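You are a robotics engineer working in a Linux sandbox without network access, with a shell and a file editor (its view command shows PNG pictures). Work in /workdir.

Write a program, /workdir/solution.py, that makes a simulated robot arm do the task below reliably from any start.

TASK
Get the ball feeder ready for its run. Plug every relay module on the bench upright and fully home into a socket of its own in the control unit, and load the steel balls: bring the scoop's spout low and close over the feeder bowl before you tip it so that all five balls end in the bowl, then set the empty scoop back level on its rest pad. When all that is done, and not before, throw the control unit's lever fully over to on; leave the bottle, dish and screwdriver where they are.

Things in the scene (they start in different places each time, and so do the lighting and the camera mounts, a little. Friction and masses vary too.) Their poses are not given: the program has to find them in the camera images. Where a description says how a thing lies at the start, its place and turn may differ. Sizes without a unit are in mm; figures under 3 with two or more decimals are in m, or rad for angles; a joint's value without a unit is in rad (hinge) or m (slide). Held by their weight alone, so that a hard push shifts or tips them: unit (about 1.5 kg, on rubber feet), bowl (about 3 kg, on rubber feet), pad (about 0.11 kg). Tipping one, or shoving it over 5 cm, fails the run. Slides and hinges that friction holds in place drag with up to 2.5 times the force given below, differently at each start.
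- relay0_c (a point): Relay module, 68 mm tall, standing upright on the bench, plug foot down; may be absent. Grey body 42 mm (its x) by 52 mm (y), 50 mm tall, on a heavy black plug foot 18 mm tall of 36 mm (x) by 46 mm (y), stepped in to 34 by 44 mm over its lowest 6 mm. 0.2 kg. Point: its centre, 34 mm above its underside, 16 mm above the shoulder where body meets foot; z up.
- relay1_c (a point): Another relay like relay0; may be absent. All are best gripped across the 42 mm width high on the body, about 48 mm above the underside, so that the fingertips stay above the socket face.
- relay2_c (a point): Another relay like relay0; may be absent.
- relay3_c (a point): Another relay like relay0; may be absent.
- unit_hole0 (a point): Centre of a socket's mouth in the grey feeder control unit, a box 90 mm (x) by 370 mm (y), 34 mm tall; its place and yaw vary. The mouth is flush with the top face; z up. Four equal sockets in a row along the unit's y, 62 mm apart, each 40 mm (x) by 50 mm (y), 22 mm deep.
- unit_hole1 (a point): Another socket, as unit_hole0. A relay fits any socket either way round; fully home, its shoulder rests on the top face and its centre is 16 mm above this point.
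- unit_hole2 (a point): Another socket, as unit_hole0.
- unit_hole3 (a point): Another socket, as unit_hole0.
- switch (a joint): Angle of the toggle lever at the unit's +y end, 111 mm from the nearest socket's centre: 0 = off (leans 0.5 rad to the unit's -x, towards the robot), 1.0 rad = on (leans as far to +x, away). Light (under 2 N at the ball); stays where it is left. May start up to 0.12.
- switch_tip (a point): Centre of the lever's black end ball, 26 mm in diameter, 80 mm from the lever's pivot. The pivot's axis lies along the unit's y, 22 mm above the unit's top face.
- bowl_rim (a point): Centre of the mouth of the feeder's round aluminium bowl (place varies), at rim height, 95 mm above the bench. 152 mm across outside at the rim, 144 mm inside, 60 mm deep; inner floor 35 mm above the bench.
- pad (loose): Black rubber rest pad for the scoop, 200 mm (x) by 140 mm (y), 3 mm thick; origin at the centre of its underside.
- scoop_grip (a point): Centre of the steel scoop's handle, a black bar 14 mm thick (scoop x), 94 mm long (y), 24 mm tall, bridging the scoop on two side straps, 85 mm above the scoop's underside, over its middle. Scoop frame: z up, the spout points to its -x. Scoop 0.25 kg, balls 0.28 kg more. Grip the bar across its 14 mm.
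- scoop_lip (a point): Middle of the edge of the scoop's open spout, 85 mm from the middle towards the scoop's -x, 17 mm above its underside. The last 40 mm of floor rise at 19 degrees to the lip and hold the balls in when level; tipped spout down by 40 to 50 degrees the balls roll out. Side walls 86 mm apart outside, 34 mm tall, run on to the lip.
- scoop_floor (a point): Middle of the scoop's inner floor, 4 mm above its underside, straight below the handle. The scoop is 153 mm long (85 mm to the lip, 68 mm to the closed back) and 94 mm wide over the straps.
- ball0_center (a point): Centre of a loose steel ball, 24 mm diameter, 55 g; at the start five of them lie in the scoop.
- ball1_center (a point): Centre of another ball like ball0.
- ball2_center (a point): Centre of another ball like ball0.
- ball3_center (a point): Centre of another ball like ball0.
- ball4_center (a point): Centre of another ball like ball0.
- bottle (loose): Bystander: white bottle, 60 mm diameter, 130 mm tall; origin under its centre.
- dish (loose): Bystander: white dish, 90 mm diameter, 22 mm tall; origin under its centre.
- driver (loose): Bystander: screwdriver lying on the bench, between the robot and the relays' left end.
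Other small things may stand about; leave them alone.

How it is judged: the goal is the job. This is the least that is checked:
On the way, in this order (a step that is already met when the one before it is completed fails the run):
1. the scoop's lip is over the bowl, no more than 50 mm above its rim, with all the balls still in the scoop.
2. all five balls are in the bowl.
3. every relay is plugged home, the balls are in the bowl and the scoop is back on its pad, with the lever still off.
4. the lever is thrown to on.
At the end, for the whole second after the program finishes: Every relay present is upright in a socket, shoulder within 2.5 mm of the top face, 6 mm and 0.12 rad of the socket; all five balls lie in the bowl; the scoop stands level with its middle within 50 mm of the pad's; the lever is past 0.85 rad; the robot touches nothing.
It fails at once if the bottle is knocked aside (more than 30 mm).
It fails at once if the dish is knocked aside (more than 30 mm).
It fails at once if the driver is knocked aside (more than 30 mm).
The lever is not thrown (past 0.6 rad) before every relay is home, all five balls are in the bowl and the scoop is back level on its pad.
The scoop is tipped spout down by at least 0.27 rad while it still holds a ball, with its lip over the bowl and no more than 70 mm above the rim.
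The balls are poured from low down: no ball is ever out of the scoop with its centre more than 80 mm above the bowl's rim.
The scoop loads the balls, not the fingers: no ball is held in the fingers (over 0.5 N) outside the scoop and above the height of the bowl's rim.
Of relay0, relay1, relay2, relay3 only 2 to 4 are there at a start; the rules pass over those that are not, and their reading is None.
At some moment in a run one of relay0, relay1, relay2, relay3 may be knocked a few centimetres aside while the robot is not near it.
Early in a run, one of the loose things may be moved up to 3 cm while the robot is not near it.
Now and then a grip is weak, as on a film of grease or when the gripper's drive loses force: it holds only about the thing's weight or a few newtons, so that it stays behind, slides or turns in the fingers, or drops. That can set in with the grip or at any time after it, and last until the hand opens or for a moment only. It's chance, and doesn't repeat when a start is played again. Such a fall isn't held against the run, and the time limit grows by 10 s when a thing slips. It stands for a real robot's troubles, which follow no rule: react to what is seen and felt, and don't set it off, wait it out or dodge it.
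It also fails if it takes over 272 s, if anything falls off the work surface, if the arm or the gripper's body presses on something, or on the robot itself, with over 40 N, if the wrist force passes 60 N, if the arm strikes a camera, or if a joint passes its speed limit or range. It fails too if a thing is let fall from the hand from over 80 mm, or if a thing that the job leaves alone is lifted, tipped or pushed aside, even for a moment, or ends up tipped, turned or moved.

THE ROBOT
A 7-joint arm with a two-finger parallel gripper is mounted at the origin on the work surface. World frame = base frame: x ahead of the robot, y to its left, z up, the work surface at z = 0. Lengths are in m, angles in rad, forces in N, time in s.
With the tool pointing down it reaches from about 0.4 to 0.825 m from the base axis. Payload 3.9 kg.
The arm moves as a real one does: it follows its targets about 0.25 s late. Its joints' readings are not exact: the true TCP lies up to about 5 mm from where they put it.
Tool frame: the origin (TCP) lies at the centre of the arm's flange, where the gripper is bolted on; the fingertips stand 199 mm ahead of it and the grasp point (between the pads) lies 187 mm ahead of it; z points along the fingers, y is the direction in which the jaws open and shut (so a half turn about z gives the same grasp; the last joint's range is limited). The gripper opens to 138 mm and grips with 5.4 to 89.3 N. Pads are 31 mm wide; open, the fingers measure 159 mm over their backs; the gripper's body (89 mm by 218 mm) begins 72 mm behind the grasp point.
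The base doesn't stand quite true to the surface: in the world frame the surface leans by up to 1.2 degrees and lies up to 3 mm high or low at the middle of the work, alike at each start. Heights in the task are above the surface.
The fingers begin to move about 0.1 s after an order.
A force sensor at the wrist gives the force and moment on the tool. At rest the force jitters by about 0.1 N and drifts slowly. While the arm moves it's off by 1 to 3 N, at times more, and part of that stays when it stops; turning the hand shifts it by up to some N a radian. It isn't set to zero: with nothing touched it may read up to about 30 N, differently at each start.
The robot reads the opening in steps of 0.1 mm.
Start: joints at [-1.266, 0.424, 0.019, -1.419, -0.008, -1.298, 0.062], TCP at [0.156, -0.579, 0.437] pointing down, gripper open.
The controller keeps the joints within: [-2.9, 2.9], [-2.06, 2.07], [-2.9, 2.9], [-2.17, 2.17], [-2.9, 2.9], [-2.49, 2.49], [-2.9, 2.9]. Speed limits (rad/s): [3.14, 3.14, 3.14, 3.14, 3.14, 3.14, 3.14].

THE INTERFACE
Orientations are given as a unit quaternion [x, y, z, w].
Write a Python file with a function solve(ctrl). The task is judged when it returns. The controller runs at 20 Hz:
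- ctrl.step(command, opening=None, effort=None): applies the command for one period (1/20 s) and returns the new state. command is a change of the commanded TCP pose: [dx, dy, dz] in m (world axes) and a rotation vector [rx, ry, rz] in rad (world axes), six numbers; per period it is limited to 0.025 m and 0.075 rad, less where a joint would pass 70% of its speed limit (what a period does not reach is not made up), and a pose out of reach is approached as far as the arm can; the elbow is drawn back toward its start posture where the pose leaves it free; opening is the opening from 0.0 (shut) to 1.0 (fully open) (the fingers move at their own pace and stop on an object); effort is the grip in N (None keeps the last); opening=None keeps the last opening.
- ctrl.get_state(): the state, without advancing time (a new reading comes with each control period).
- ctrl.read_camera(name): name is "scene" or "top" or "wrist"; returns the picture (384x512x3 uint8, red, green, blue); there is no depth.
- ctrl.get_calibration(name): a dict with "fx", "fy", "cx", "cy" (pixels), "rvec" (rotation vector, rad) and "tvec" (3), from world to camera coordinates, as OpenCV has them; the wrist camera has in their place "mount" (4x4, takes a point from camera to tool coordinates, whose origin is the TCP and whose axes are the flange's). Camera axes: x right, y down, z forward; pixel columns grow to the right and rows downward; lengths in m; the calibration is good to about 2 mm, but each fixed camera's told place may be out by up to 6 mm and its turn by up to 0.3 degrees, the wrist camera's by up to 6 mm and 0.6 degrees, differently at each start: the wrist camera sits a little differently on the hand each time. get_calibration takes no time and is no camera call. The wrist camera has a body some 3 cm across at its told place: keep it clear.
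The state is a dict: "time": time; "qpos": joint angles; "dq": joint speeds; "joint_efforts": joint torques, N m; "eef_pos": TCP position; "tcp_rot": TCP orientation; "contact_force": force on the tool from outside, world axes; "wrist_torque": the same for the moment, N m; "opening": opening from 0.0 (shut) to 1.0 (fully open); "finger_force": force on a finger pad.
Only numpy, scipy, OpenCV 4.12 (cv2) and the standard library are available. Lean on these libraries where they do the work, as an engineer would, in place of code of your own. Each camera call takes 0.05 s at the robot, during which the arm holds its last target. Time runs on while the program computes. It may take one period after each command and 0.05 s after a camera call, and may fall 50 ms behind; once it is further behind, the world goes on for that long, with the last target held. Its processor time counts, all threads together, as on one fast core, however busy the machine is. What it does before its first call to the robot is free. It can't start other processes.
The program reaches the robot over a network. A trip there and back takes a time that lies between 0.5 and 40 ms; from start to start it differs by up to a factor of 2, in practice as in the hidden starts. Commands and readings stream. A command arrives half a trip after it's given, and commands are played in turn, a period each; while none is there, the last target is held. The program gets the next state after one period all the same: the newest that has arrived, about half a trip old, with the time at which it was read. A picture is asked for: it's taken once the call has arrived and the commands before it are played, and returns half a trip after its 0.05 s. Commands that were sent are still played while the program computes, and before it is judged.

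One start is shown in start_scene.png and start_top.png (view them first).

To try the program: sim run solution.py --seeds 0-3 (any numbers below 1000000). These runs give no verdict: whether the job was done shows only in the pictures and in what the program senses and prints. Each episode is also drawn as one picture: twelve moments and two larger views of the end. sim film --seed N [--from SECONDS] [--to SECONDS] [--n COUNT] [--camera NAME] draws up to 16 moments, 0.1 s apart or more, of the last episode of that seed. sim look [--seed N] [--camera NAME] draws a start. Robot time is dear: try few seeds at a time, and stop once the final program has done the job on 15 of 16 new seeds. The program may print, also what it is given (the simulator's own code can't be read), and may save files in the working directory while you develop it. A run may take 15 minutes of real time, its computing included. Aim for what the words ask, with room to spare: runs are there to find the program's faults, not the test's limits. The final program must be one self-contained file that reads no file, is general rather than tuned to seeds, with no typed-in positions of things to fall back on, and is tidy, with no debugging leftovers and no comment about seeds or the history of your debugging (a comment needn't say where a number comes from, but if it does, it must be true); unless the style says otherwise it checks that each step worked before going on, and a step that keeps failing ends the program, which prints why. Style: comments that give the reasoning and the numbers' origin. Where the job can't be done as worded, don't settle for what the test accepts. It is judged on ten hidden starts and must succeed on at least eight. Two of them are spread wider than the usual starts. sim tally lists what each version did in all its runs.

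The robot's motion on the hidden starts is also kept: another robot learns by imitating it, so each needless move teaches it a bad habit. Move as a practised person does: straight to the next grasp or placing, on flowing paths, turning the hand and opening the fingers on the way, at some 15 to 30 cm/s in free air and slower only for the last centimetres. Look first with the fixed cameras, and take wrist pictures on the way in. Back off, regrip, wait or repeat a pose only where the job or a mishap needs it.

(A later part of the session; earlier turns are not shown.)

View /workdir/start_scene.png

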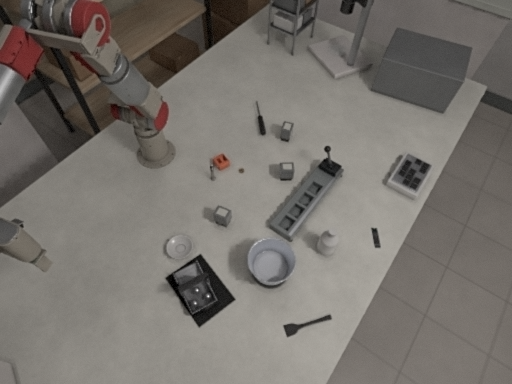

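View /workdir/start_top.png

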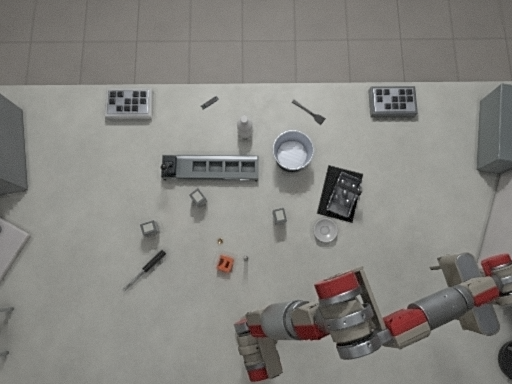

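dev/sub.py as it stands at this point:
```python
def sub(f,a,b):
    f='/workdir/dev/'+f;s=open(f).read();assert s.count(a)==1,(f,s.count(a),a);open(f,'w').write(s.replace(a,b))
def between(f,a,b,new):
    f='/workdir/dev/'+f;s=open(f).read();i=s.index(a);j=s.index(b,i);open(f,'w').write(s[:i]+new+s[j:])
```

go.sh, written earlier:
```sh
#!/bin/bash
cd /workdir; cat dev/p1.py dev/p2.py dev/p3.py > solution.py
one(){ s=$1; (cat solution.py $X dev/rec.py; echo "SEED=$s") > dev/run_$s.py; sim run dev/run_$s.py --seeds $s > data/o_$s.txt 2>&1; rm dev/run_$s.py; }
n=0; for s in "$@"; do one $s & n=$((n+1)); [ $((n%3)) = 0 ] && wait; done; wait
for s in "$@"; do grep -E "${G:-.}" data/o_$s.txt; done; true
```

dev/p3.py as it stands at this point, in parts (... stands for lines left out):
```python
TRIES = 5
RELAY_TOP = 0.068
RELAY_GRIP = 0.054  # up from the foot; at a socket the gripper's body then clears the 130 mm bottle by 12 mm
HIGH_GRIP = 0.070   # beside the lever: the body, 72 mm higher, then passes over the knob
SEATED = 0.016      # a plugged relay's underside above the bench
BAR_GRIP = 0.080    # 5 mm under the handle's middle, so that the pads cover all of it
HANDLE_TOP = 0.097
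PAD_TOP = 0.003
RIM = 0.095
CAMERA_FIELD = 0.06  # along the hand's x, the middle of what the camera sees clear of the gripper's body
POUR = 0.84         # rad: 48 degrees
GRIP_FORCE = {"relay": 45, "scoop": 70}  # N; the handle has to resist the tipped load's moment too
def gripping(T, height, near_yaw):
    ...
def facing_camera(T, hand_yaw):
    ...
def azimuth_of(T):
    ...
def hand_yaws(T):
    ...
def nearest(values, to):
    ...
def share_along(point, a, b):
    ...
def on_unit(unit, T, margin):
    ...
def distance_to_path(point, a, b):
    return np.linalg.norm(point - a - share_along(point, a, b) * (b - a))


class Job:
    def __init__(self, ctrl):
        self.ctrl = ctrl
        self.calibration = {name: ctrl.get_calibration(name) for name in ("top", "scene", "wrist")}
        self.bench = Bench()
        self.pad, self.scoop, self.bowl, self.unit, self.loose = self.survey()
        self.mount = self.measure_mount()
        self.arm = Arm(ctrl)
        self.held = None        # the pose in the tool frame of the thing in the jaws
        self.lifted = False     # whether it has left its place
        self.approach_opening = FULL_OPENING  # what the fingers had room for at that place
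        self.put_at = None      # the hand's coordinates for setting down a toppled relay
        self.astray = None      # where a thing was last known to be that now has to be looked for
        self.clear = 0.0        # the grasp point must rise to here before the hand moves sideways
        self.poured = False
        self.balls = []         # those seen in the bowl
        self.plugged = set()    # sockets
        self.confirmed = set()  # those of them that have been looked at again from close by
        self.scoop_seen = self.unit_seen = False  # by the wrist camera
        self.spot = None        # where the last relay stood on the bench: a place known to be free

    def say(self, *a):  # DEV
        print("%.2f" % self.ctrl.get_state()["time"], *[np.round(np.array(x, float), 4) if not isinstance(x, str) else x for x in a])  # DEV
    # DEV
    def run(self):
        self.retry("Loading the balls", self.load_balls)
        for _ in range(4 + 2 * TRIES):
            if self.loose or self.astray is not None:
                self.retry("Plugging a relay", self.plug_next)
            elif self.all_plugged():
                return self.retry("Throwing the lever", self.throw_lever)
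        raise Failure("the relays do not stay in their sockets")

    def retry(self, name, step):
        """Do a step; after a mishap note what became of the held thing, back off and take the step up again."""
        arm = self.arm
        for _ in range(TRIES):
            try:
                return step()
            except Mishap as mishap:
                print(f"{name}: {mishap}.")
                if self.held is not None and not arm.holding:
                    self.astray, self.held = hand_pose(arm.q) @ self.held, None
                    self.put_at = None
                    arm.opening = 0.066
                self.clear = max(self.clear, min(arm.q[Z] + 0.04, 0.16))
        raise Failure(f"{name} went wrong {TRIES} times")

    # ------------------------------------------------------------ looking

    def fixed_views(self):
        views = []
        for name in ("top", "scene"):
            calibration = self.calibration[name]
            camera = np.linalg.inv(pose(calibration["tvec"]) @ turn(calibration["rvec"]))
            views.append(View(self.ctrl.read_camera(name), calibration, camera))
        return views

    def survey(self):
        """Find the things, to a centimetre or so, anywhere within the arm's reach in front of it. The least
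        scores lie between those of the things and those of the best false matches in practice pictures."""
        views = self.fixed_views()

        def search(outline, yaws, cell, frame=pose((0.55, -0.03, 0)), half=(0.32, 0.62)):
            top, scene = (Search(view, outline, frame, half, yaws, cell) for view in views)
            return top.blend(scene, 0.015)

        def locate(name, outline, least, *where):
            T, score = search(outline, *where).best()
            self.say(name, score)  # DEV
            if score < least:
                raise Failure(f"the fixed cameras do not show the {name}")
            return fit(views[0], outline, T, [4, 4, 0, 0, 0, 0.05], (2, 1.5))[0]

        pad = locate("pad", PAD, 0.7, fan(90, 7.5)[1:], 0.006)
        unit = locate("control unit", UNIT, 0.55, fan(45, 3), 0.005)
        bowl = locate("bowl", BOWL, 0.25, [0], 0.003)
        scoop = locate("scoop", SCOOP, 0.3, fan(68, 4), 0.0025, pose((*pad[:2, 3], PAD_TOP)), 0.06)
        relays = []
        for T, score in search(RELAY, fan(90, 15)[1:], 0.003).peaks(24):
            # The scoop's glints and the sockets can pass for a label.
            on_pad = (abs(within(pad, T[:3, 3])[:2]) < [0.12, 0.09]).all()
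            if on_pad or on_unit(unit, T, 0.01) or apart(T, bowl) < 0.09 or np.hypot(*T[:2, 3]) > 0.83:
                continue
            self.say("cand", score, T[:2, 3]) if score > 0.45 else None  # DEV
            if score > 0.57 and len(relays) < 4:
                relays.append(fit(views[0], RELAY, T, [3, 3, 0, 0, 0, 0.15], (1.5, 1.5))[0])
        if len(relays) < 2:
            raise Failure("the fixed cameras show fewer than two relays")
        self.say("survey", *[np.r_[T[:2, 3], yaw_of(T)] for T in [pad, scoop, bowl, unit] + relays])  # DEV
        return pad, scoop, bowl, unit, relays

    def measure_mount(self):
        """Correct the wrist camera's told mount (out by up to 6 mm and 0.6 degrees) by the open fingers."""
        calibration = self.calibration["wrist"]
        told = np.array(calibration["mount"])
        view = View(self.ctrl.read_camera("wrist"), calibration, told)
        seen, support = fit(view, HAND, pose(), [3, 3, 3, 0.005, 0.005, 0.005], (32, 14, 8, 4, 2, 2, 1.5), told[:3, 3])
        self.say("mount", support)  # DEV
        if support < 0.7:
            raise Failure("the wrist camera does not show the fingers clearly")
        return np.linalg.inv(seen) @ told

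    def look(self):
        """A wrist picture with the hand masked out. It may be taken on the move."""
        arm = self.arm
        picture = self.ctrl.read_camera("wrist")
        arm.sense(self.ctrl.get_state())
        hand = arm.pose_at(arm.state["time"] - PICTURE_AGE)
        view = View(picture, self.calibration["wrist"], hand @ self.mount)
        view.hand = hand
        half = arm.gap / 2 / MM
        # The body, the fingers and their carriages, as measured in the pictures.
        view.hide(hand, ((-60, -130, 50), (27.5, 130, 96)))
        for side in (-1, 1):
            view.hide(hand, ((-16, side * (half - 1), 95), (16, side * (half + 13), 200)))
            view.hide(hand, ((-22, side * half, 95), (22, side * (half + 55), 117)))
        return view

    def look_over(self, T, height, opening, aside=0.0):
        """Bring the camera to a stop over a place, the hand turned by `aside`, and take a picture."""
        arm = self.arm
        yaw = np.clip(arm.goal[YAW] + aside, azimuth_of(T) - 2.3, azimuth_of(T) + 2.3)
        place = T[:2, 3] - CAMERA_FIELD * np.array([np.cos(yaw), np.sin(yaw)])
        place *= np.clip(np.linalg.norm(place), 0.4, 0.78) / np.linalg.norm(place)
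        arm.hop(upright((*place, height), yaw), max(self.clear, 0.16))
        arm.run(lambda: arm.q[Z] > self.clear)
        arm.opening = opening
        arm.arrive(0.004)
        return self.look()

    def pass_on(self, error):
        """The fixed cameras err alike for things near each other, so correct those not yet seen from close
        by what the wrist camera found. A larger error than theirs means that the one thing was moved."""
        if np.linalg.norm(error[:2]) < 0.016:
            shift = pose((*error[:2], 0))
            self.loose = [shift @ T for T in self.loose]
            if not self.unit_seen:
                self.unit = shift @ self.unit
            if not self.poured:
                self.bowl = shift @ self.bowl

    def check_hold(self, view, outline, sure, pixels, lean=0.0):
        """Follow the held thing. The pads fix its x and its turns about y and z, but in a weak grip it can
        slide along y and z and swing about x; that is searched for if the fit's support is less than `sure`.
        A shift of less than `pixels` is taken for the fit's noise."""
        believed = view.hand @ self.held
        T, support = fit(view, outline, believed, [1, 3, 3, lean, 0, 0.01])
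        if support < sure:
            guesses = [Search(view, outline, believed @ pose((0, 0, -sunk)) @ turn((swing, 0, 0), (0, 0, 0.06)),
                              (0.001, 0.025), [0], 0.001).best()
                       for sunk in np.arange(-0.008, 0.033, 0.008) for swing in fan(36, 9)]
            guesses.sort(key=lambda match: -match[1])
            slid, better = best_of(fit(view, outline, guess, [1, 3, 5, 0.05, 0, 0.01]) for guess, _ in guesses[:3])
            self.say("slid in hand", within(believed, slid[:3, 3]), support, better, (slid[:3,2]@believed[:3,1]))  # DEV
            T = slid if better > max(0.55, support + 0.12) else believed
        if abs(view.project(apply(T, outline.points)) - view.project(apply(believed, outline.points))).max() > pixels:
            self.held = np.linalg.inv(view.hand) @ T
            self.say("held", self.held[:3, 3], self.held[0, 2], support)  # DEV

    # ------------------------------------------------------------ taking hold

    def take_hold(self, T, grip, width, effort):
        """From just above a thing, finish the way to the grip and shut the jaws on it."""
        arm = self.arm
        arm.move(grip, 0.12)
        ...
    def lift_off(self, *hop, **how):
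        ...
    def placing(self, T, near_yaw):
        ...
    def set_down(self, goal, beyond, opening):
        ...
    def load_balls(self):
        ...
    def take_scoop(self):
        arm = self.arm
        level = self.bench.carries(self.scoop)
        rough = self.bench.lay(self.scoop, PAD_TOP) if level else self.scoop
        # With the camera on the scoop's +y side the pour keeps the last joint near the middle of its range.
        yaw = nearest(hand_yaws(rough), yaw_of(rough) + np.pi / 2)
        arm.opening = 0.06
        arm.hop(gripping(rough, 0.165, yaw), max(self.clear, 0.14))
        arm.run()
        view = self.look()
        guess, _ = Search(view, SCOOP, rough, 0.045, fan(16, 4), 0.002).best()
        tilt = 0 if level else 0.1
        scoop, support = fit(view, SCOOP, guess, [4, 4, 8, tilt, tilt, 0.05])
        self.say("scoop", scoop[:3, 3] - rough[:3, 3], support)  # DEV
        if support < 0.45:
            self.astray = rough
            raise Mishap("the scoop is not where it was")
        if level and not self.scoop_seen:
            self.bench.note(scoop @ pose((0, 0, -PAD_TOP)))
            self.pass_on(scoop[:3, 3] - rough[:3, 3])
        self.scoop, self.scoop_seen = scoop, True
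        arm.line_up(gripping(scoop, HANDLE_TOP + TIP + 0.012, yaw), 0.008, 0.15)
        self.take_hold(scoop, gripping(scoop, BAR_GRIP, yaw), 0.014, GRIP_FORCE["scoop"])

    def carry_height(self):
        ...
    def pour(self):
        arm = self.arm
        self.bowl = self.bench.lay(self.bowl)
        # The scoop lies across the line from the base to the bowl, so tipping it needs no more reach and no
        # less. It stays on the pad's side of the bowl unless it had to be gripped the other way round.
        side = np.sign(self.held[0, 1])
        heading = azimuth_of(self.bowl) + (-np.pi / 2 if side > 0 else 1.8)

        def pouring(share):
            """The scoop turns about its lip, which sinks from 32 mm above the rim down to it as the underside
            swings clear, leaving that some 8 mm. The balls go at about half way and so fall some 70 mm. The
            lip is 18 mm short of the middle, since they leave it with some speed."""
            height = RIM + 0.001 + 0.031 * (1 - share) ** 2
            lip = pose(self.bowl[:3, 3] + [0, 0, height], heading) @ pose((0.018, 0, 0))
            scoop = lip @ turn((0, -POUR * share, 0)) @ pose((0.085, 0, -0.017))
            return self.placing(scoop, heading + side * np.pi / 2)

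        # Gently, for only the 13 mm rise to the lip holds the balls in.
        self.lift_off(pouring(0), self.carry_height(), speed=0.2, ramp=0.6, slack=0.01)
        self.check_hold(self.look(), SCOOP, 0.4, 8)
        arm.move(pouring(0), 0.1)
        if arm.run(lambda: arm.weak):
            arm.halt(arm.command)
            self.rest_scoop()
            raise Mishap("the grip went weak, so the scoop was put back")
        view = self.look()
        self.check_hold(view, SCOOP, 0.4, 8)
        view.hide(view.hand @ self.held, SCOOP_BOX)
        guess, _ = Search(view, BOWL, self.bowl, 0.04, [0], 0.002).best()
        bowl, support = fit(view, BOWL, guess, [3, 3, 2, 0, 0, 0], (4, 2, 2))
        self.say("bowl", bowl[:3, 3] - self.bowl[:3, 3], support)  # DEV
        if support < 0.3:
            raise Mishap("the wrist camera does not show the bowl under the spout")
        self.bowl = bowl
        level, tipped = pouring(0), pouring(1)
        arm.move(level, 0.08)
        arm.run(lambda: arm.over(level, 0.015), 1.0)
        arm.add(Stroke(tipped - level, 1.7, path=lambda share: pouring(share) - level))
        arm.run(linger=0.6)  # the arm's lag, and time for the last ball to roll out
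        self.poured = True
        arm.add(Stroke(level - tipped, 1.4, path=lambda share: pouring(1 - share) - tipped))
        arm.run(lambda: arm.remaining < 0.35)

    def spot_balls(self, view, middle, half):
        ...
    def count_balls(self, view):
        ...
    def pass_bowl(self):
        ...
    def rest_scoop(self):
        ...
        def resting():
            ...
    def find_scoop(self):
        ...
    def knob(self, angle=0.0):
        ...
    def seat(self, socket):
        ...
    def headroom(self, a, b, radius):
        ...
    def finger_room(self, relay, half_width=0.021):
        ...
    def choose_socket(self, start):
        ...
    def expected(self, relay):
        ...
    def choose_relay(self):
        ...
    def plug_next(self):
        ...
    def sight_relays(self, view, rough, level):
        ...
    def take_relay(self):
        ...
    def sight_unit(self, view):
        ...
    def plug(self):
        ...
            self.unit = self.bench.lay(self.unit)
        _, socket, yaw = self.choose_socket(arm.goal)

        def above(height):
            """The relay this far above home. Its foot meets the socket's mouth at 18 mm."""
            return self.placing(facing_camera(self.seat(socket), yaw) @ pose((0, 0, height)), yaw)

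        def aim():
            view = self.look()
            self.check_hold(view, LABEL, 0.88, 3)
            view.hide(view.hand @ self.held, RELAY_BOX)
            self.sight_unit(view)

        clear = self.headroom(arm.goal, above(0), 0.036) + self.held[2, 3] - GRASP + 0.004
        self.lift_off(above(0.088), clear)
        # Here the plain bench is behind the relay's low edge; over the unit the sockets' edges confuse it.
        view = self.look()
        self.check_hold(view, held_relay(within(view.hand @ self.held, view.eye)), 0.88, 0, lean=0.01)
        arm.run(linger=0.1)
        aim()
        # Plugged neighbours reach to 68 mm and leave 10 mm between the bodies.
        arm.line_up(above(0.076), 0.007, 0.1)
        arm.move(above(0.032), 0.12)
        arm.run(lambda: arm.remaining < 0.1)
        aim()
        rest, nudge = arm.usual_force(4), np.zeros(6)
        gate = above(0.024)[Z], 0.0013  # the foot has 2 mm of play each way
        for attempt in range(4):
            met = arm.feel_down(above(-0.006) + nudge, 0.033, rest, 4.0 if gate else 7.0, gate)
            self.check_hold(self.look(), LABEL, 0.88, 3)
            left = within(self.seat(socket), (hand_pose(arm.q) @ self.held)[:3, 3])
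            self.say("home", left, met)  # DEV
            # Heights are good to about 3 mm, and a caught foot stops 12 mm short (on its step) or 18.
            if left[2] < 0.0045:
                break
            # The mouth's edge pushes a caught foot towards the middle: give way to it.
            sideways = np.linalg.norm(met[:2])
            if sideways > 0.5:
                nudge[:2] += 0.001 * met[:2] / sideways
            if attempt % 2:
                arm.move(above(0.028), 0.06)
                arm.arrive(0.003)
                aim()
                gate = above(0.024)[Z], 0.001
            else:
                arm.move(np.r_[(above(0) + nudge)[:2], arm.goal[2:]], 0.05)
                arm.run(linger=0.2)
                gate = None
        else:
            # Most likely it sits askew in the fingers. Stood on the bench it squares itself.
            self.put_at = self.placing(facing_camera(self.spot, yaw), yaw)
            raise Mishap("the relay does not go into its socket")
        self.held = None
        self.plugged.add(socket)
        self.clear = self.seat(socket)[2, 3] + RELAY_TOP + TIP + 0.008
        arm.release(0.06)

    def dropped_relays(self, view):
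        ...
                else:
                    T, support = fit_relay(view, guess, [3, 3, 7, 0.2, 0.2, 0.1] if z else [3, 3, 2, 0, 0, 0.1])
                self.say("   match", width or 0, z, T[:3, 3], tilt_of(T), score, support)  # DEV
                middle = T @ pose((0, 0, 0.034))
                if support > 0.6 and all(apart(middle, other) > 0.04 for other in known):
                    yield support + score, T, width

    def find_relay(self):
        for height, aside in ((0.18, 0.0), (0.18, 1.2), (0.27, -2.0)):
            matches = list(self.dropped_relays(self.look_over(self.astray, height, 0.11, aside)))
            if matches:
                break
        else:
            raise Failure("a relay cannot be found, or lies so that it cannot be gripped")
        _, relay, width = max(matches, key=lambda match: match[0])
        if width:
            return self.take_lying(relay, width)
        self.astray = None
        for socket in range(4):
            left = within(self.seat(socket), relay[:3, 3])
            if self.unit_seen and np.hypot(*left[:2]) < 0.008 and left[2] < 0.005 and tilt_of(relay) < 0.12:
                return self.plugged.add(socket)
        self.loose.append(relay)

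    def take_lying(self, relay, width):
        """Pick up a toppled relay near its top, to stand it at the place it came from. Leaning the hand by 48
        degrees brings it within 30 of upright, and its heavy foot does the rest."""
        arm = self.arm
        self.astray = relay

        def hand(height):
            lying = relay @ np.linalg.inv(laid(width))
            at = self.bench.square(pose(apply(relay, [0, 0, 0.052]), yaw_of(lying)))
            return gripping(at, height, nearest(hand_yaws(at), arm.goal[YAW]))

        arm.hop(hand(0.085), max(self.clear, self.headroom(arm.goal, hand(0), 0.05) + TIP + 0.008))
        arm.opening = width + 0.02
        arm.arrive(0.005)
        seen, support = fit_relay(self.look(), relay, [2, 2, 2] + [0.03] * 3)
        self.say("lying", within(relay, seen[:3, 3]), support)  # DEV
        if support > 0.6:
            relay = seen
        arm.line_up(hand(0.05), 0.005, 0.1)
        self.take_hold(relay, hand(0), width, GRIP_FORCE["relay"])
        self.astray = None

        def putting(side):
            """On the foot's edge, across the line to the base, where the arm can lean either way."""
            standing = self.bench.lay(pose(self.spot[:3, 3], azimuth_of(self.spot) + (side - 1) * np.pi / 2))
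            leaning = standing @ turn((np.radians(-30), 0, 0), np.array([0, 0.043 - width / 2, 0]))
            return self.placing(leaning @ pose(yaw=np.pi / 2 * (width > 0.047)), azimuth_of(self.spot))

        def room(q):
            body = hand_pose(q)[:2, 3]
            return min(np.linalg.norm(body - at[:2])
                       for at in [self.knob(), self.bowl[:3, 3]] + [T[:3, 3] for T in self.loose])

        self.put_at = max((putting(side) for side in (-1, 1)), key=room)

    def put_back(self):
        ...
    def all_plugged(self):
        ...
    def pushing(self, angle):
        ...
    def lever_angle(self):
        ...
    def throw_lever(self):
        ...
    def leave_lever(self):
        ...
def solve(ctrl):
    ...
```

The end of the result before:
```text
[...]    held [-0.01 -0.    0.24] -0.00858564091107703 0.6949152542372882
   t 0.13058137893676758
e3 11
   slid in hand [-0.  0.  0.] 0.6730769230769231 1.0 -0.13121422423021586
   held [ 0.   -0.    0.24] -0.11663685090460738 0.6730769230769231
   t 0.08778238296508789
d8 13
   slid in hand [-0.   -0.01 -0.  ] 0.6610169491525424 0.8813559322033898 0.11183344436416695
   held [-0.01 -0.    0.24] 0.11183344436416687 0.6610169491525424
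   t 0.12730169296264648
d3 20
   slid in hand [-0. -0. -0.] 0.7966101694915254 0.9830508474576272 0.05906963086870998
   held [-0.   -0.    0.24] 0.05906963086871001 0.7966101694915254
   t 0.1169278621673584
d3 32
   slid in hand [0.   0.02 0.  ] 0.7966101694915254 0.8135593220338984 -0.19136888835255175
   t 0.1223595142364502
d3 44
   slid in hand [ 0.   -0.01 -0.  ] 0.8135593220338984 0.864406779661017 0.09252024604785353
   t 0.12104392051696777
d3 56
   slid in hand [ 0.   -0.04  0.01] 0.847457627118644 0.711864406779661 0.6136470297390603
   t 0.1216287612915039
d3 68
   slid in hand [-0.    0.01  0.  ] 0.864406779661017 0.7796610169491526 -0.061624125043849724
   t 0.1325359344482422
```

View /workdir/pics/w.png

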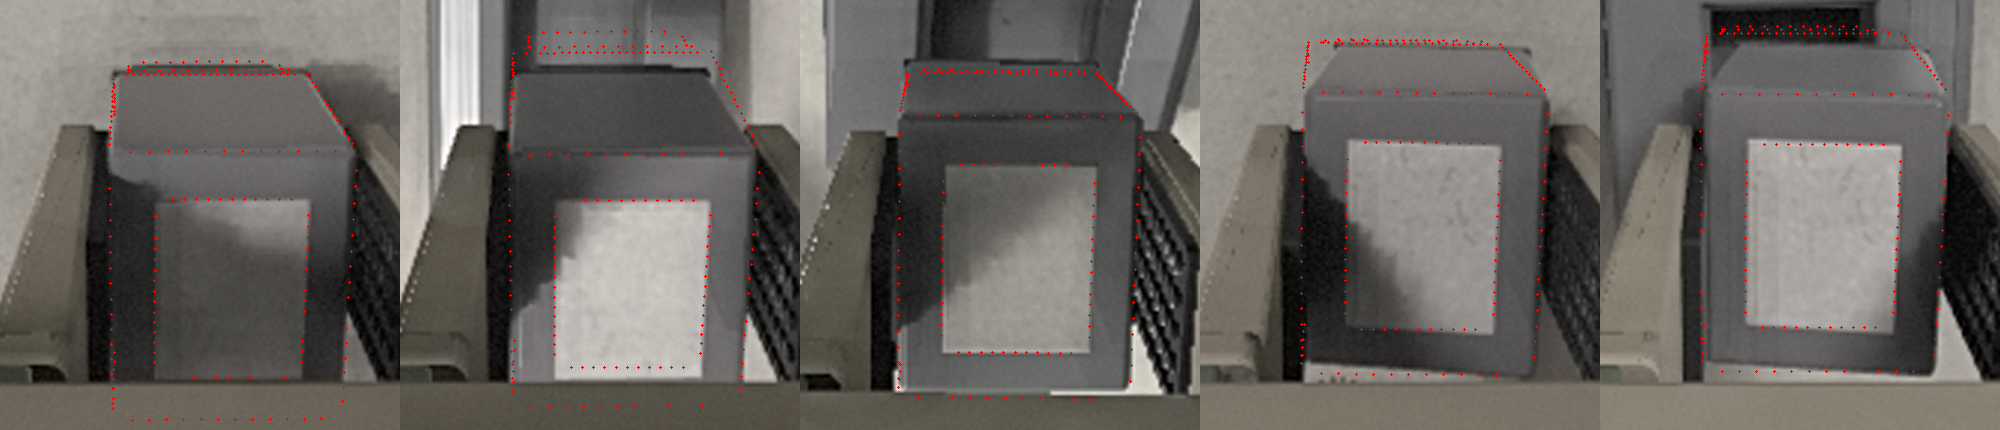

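```bash
cd /workdir/dev; python3 - <<'E'
from sub import *
between('p3.py','    def check_hold','    # ------------------------------------------------------------ taking hold','''    def check_hold(self, view, outline, whole, sure, pixels, lean=0.0):
        """Follow the held thing by an outline, taking a shift of less than `pixels` for the fit's noise. The
        pads fix its x and its turns about y and z, but in a weak grip it can slide along y and z and swing
        about x. So if the support is less than `sure`, search for the `whole` outline in those directions."""
        believed = view.hand @ self.held
        T, support = fit(view, outline, believed, [1, 3, 3, lean, 0, 0.01])
        if support < sure:
            guesses = [Search(view, whole, believed @ pose((0, 0, -sunk)) @ turn((swing, 0, 0), (0, 0, 0.06)),
                              (0.001, 0.025), [0], 0.001).best()
                       for sunk in np.arange(-0.008, 0.033, 0.008) for swing in fan(36, 9)]
            guesses.sort(key=lambda match: -match[1])
            slid, better = best_of(fit(view, whole, guess, [1, 3, 5, 0.05, 0, 0.01]) for guess, _ in guesses[:3])
            self.say("slid in hand", within(believed, slid[:3, 3]), support, better, (slid[:3,2]@believed[:3,1]))  # DEV
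            T = slid if better > max(0.55, support + 0.12) else believed
        if abs(view.project(apply(T, outline.points)) - view.project(apply(believed, outline.points))).max() > pixels:
            self.held = np.linalg.inv(view.hand) @ T
            self.say("held", self.held[:3, 3], self.held[0, 2], support)  # DEV

    def check_scoop(self):
        """A wrist picture in which the held scoop has been checked and masked out."""
        view = self.look()
        self.check_hold(view, SCOOP, SCOOP, 0.4, 8)
        view.hide(view.hand @ self.held, SCOOP_BOX)
        return view

    def check_relay(self, measure_lean=False):
        """The same for a relay. A true fit has a support of 0.9 or more, one to its long edges alone 0.7."""
        view = self.look()
        whole = held_relay(within(view.hand @ self.held, view.eye))
        if measure_lean:
            self.check_hold(view, whole, whole, 0.88, 0, lean=0.01)
        else:
            self.check_hold(view, LABEL, whole, 0.88, 3)
        view.hide(view.hand @ self.held, RELAY_BOX)
        return view

''')
s=open('p3.py').read()
s=s.replace('self.check_hold(self.look(), SCOOP, 0.4, 8)','self.check_scoop()')
s=s.replace('''        view = self.look()
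        self.check_hold(view, SCOOP, 0.4, 8)
        view.hide(view.hand @ self.held, SCOOP_BOX)
''','''        view = self.check_scoop()
''')
s=s.replace('''        def aim():
            view = self.look()
            self.check_hold(view, LABEL, 0.88, 3)
            view.hide(view.hand @ self.held, RELAY_BOX)
            self.sight_unit(view)

''','').replace(' aim()\n',' self.sight_unit(self.check_relay())\n')
s=s.replace('''        view = self.look()
        self.check_hold(view, held_relay(within(view.hand @ self.held, view.eye)), 0.88, 0, lean=0.01)
''','''        self.check_relay(measure_lean=True)
''').replace('self.check_hold(self.look(), LABEL, 0.88, 3)','self.check_relay()')
open('p3.py','w').write(s)
E
grep -n "check_hold\|aim" p3.py
cat > drops.py <<'E'

DROPS={1:[(2,0.25)],3:[(2,1.1)],2:[(2,1.25)],8:[(2,2.9)],9:[(1,0.3)],10:[(1,9.3)],11:[(1,11.0)]}
E
cd ..; X="dev/drops.py dev/drop.py" G="seed|peaks|INDUCED|found|lying|home|set |lever|Plug|Load|Throw|Stop|rror|slid|balls|weak|ready|line" dev/go.sh 1 3 2; sim tally | tail -4
```

```text
203:    def check_hold(self, view, outline, whole, sure, pixels, lean=0.0):
224:        self.check_hold(view, SCOOP, SCOOP, 0.4, 8)
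233:            self.check_hold(view, whole, whole, 0.88, 0, lean=0.01)
235:            self.check_hold(view, LABEL, whole, 0.88, 3)
seed 1: ran (66.53 s, 4.06 s of it while the program computed)
  peaks (forces smoothed over 0.04 s; joint_speed as a share of its limit): {'wrist_N': 21.32, 'joint_speed': 0.48}
    13.82 slid in hand [ 0.0006  0.0032 -0.0025] 0.3932 0.4 0.0136
    15.43 set [-0.0005  0.0004  0.0002] [-0.1846  0.5007  5.4597]
    17.15 balls 5.0
    INDUCED DROP at 20.07 [0.417 0.095 0.243]
    The grip went weak: gripping afresh.
    22.26 slid in hand [-0.0008  0.0079  0.0022] 0.4576 0.9792 -0.2748
    26.78 home [-0.0001  0.0009  0.0075] [-0.3572  1.2774  4.3087]
    27.61 home [-0.0003  0.0009  0.0078] [ 0.207   1.5851 10.6055]
    31.07 home [-0.0003  0.0034  0.0066] [-0.5562  1.8128  8.1538]
    31.89 home [-0.0004  0.0033  0.0069] [-1.0091  3.7267 16.1962]
    Plugging a relay: the relay does not go into its socket.
    36.38 set [-0.0001  0.0003  0.0019] [-1.0384  0.4872  8.9003]
    48.47 home [-0.0002  0.0003 -0.0028] [-0.1496  0.2868  6.351 ]
    59.34 home [-0.0001  0.0002 -0.0017] [-1.6281  0.1183  6.5249]
    60.91 lever -0.0174 0.7833
    65.14 lever 0.997 0.9206
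    The feeder is ready.
seed 1 drawn, picture: /workdir/pics/film_60_1.png
seed 3: ran (72.64 s, 6.38 s of it while the program computed)
  peaks (forces smoothed over 0.04 s; joint_speed as a share of its limit): {'wrist_N': 12.78, 'joint_speed': 0.53}
    15.44 set [-0.0006  0.0002  0.0002] [-0.8789  0.4079  6.7436]
    17.12 balls 5.0
    INDUCED DROP at 20.75 [0.47  0.114 0.343]
    Plugging a relay: it slipped out of the fingers.
    31.93 home [ 0.     -0.     -0.0007] [-1.2214  0.7335  7.1223]
    40.02 home [-0.0009 -0.0003 -0.0028] [-0.26   -0.2978  5.5187]
    Plugging a relay: the relay is not where it was.
    54.07 home [-0.0001  0.0002 -0.0014] [0.7906 0.4408 4.9982]
    64.82 home [-0.0002 -0.0001 -0.0045] [-0.0504  0.3206  4.7645]
    67.07 lever 0.0583 0.96
    71.24 lever 0.984 0.9418
    The feeder is ready.
seed 3 drawn, picture: /workdir/pics/film_59_3.png
seed 2: ran (57.08 s, 3.12 s of it while the program computed)
  peaks (forces smoothed over 0.04 s; joint_speed as a share of its limit): {'wrist_N': 13.67, 'joint_speed': 0.43}
    The grip went weak: gripping afresh.
    INDUCED DROP at 8.70 [ 0.51  -0.34   0.371]
    Loading the balls: it slipped out of the fingers.
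    11.94 found scoop [ 0.5381 -0.3086  0.0024] 0.0343 0.8315 0.4313
    24.05 set [-0.0003  0.0002  0.0031] [-1.559   0.8229  4.4986]
    25.73 balls 5.0
    The grip went weak: gripping afresh.
    33.67 home [-0.0008  0.0002 -0.0013] [-1.2649  0.0246  7.1531]
    41.96 home [-0.0002  0.0004 -0.0022] [-1.1599 -0.1578  4.7581]
    49.40 home [-0.0002  0.0004 -0.0033] [0.1467 0.4964 5.5242]
    51.17 lever 0.0807 0.5129
    55.69 lever 0.9863 0.8859
    The feeder is ready.
seed 2 drawn, picture: /workdir/pics/film_61_2.png
version 35, dev/run_2.py: 1 runs, on seeds 2; peak wrist force 14 N, highest fall 76 mm, largest shift of a thing to be left alone 0 mm
version 36, dev/run_1.py: 1 runs, on seeds 1; peak wrist force 21 N, highest fall 53 mm, largest shift of a thing to be left alone 0 mm
version 37, dev/run_3.py: 1 runs, on seeds 3; peak wrist force 13 N, highest fall 42 mm, largest shift of a thing to be left alone 0 mm
The program as it stands hasn't run.
```

```bash
cd /workdir/dev; python3 - <<'E'
from sub import *
between('p3.py','            # Heights are good to about 3 mm','            # The mouth\'s edge pushes','''            # Heights are good to about 3 mm, and a caught foot stops 12 mm short (on its step) or 18.
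            if left[2] < 0.009:
                break
''')
sub('p3.py','''        self.held = None
        self.plugged.add(socket)
''','''        self.held = None
        if left[2] < 0.0045:
            self.plugged.add(socket)
        else:
            # It is in, but wedged by a lean in the fingers. Let go, it drops home; that has to be looked at.
            self.astray = self.seat(socket)
''')
between('p3.py','    def find_relay','    def take_lying','''    def find_relay(self):
        for height, aside in ((0.18, 0.0), (0.18, 1.2), (0.27, -2.0)):
            view = self.look_over(self.astray, height, 0.11, aside)
            for socket in set(range(4)) - self.plugged:
                T, support = fit_relay(view, self.seat(socket), [2, 2, 5, 0, 0, 0.03])
                self.say("   match home", socket, within(self.seat(socket), T[:3, 3]), support)  # DEV
                if support > 0.7 and abs(within(self.seat(socket), T[:3, 3])).max() < 0.006:
                    self.astray = None
                    return self.plugged.add(socket)
            _, relay, width = max(self.dropped_relays(view), key=lambda match: match[0], default=(0, None, None))
            if width:
                return self.take_lying(relay, width)
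            if relay is not None:
                self.astray = None
                return self.loose.append(relay)
        raise Failure("a relay cannot be found, or lies so that it cannot be gripped")

''')
E
cat > drops.py <<'E'

DROPS={1:[(2,0.25)],3:[(2,1.1)],2:[(2,1.25)],8:[(2,2.9)],9:[(1,0.3),(4,4.3)],10:[(1,8.2),(3,1.2)],11:[(1,6.0),(3,1.3)]}
E
cd ..; X="dev/drops.py dev/drop.py" G="seed|peaks|INDUCED|found|lying|home|set |lever|Plug|Load|Throw|Stop|rror|slid|balls|weak|ready|line" dev/go.sh 9 10 11; sim tally | tail -4
```

```text
seed 9: ran (29.66 s, 1.7 s of it while the program computed)
  peaks (forces smoothed over 0.04 s; joint_speed as a share of its limit): {'wrist_N': 14.0, 'joint_speed': 0.5}
    INDUCED DROP at 6.34 [ 0.464 -0.281  0.268]
    The grip went weak: gripping afresh.
    8.72 slid in hand [ 0.0004 -0.002  -0.009 ] 0.3958 0.5203 0.1402
    17.56 set [-0.0007  0.0001  0.0017] [-1.2277  0.4927  7.2447]
    19.43 balls 5.0
    Plugging a relay: the wrist camera does not show the control unit.
    Plugging a relay: the wrist camera does not show the control unit.
    Plugging a relay: the wrist camera does not show the control unit.
    Plugging a relay: the wrist camera does not show the control unit.
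    Plugging a relay: the wrist camera does not show the control unit.
    Stopped: Plugging a relay went wrong 5 times.
seed 9 drawn, picture: /workdir/pics/film_64_9.png
seed 10: ran (59.67 s, 10.96 s of it while the program computed)
  peaks (forces smoothed over 0.04 s; joint_speed as a share of its limit): {'wrist_N': 10.93, 'joint_speed': 0.44}
    INDUCED DROP at 14.28 [ 0.434 -0.35   0.356]
    Loading the balls: it slipped out of the fingers.
    17.88 found scoop [ 0.3959 -0.3585  0.0025] 0.1755 0.5652 0.4542
    24.28 set [-0.0008 -0.0002 -0.0032] [-1.0328 -0.1698  4.2017]
    25.96 balls 6.0
    INDUCED DROP at 30.52 [ 0.566 -0.02   0.346]
    31.09 slid in hand [-0.0003  0.0036 -0.03  ] 0.1154 0.4915 0.3101
    Plugging a relay: it slipped out of the fingers.
    32.02    match home 0.0 [0. 0. 0.] 0.0
    32.02    match home 1.0 [0. 0. 0.] 0.0
    32.02    match home 2.0 [ 0.0011 -0.0023  0.0074] 0.5309
    32.02    match home 3.0 [-0.0013 -0.001   0.0098] 0.475
    35.82    match home 0.0 [0. 0. 0.] 0.0
    35.82    match home 1.0 [-0.0003 -0.0006  0.0049] 0.5118
    35.82    match home 2.0 [-0.0003 -0.0017  0.0062] 0.5672
    35.88    match home 3.0 [-0.0025 -0.0036  0.0145] 0.4415
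    40.88    match home 0.0 [ 0.0001  0.0039 -0.0036] 0.4706
    40.88    match home 1.0 [ 0.0003  0.0026 -0.0049] 0.48
    40.95    match home 2.0 [ 0.0004  0.0005 -0.027 ] 0.5252
    40.95    match home 3.0 [-0.0011  0.0004 -0.0172] 0.6281
    Plugging a relay: the jaws shut to 30 mm instead of 42.
    Plugging a relay: the jaws shut to 30 mm instead of 42.
    Plugging a relay: the jaws shut to 30 mm instead of 42.
    Plugging a relay: the jaws shut to 30 mm instead of 42.
    Stopped: Plugging a relay went wrong 5 times.
seed 10 drawn, picture: /workdir/pics/film_63_10.png
seed 11: ran (100.66 s, 22.46 s of it while the program computed)
  peaks (forces smoothed over 0.04 s; joint_speed as a share of its limit): {'wrist_N': 13.71, 'joint_speed': 0.46}
    INDUCED DROP at 11.82 [ 0.479 -0.237  0.367]
    Loading the balls: it slipped out of the fingers.
    15.12 found scoop [ 0.4628 -0.3266  0.0465] 0.7454 0.4891 0.4784
    18.23 found scoop [ 0.4626 -0.3269  0.0458] 0.7472 0.5815 0.4731
    25.89 set [0.0005 0.0012 0.0006] [-0.267   1.6119  5.3915]
    27.68 balls 4.0
    29.71 balls 5.0
    INDUCED DROP at 35.12 [ 0.585 -0.011  0.348]
    35.87 slid in hand [-0.0003 -0.0129 -0.0261] 0.0 0.5882 0.5551
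    Plugging a relay: it slipped out of the fingers.
    37.10    match home 0.0 [0. 0. 0.] 0.0
    37.10    match home 1.0 [0. 0. 0.] 0.0
    37.10    match home 2.0 [-0.0004 -0.0019  0.0055] 0.2138
    37.10    match home 3.0 [-0.0005 -0.003   0.0051] 0.5465
    40.88    match home 0.0 [0. 0. 0.] 0.0
    40.88    match home 1.0 [0.0022 0.0004 0.0028] 0.2222
    40.88    match home 2.0 [-0.0008 -0.0052  0.0179] 0.3009
    40.94    match home 3.0 [-0.001   0.0026 -0.0002] 0.3915
    45.65    match home 0.0 [ 0.0007  0.0045 -0.006 ] 0.4235
    45.65    match home 1.0 [ 0.0004  0.0061 -0.0157] 0.3756
    45.70    match home 2.0 [ 0.0008 -0.004   0.0202] 0.2857
    45.70    match home 3.0 [ 0.0004  0.0042 -0.0323] 0.7861
    50.29 lying [ 0.0058 -0.0042  0.0009] 0.37
    Plugging a relay: the jaws shut to 38 mm instead of 52.
    53.38    match home 0.0 [0. 0. 0.] 0.0
    53.38    match home 1.0 [ 0.0034 -0.0006  0.006 ] 0.3472
    53.38    match home 2.0 [-0.0001  0.0001  0.0005] 0.2261
    53.42    match home 3.0 [ 0.0026 -0.0004  0.0036] 0.2926
    57.19    match home 0.0 [-0.0022  0.0021  0.0001] 0.6296
    57.19    match home 1.0 [ 0.0017 -0.0004  0.0068] 0.435
    57.24    match home 2.0 [0.     0.0035 0.0041] 0.1795
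    57.24    match home 3.0 [0.001  0.0013 0.0039] 0.3278
    62.12    match home 0.0 [ 0.0012  0.003  -0.0049] 0.2897
    62.12    match home 1.0 [ 0.0019  0.0018 -0.0005] 0.3487
    62.17    match home 2.0 [0.0016 0.0024 0.0084] 0.2188
    62.17    match home 3.0 [ 0.0021  0.0002 -0.012 ] 0.3613
    Plugging a relay: the jaws shut to 32 mm instead of 42.
    Plugging a relay: the relay is not where it was.
    71.79    match home 0.0 [0.0021 0.0019 0.0012] 0.2278
    71.79    match home 1.0 [ 0.0014  0.0032 -0.0023] 0.4093
    71.84    match home 2.0 [0.0022 0.0023 0.0054] 0.2629
    71.84    match home 3.0 [ 0.0016 -0.0006 -0.0041] 0.2617
    81.72 home [-0.0002  0.0004 -0.0024] [-0.8307 -0.0069  5.2762]
    92.28 home [-0.0002  0.0004 -0.0015] [0.6655 0.8963 4.1716]
    94.33 lever 0.0901 0.7706
    99.22 lever 0.9913 0.9099
    The feeder is ready.
seed 11 drawn, picture: /workdir/pics/film_62_11.png
version 38, dev/run_9.py: 1 runs, on seeds 9; peak wrist force 14 N, highest fall 60 mm, largest shift of a thing to be left alone 0 mm
version 39, dev/run_10.py: 1 runs, on seeds 10; peak wrist force 11 N, highest fall 54 mm, largest shift of a thing to be left alone 0 mm
version 40, dev/run_11.py: 1 runs, on seeds 11; peak wrist force 14 N, highest fall 45 mm, largest shift of a thing to be left alone 0 mm
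The program as it stands hasn't run.
```

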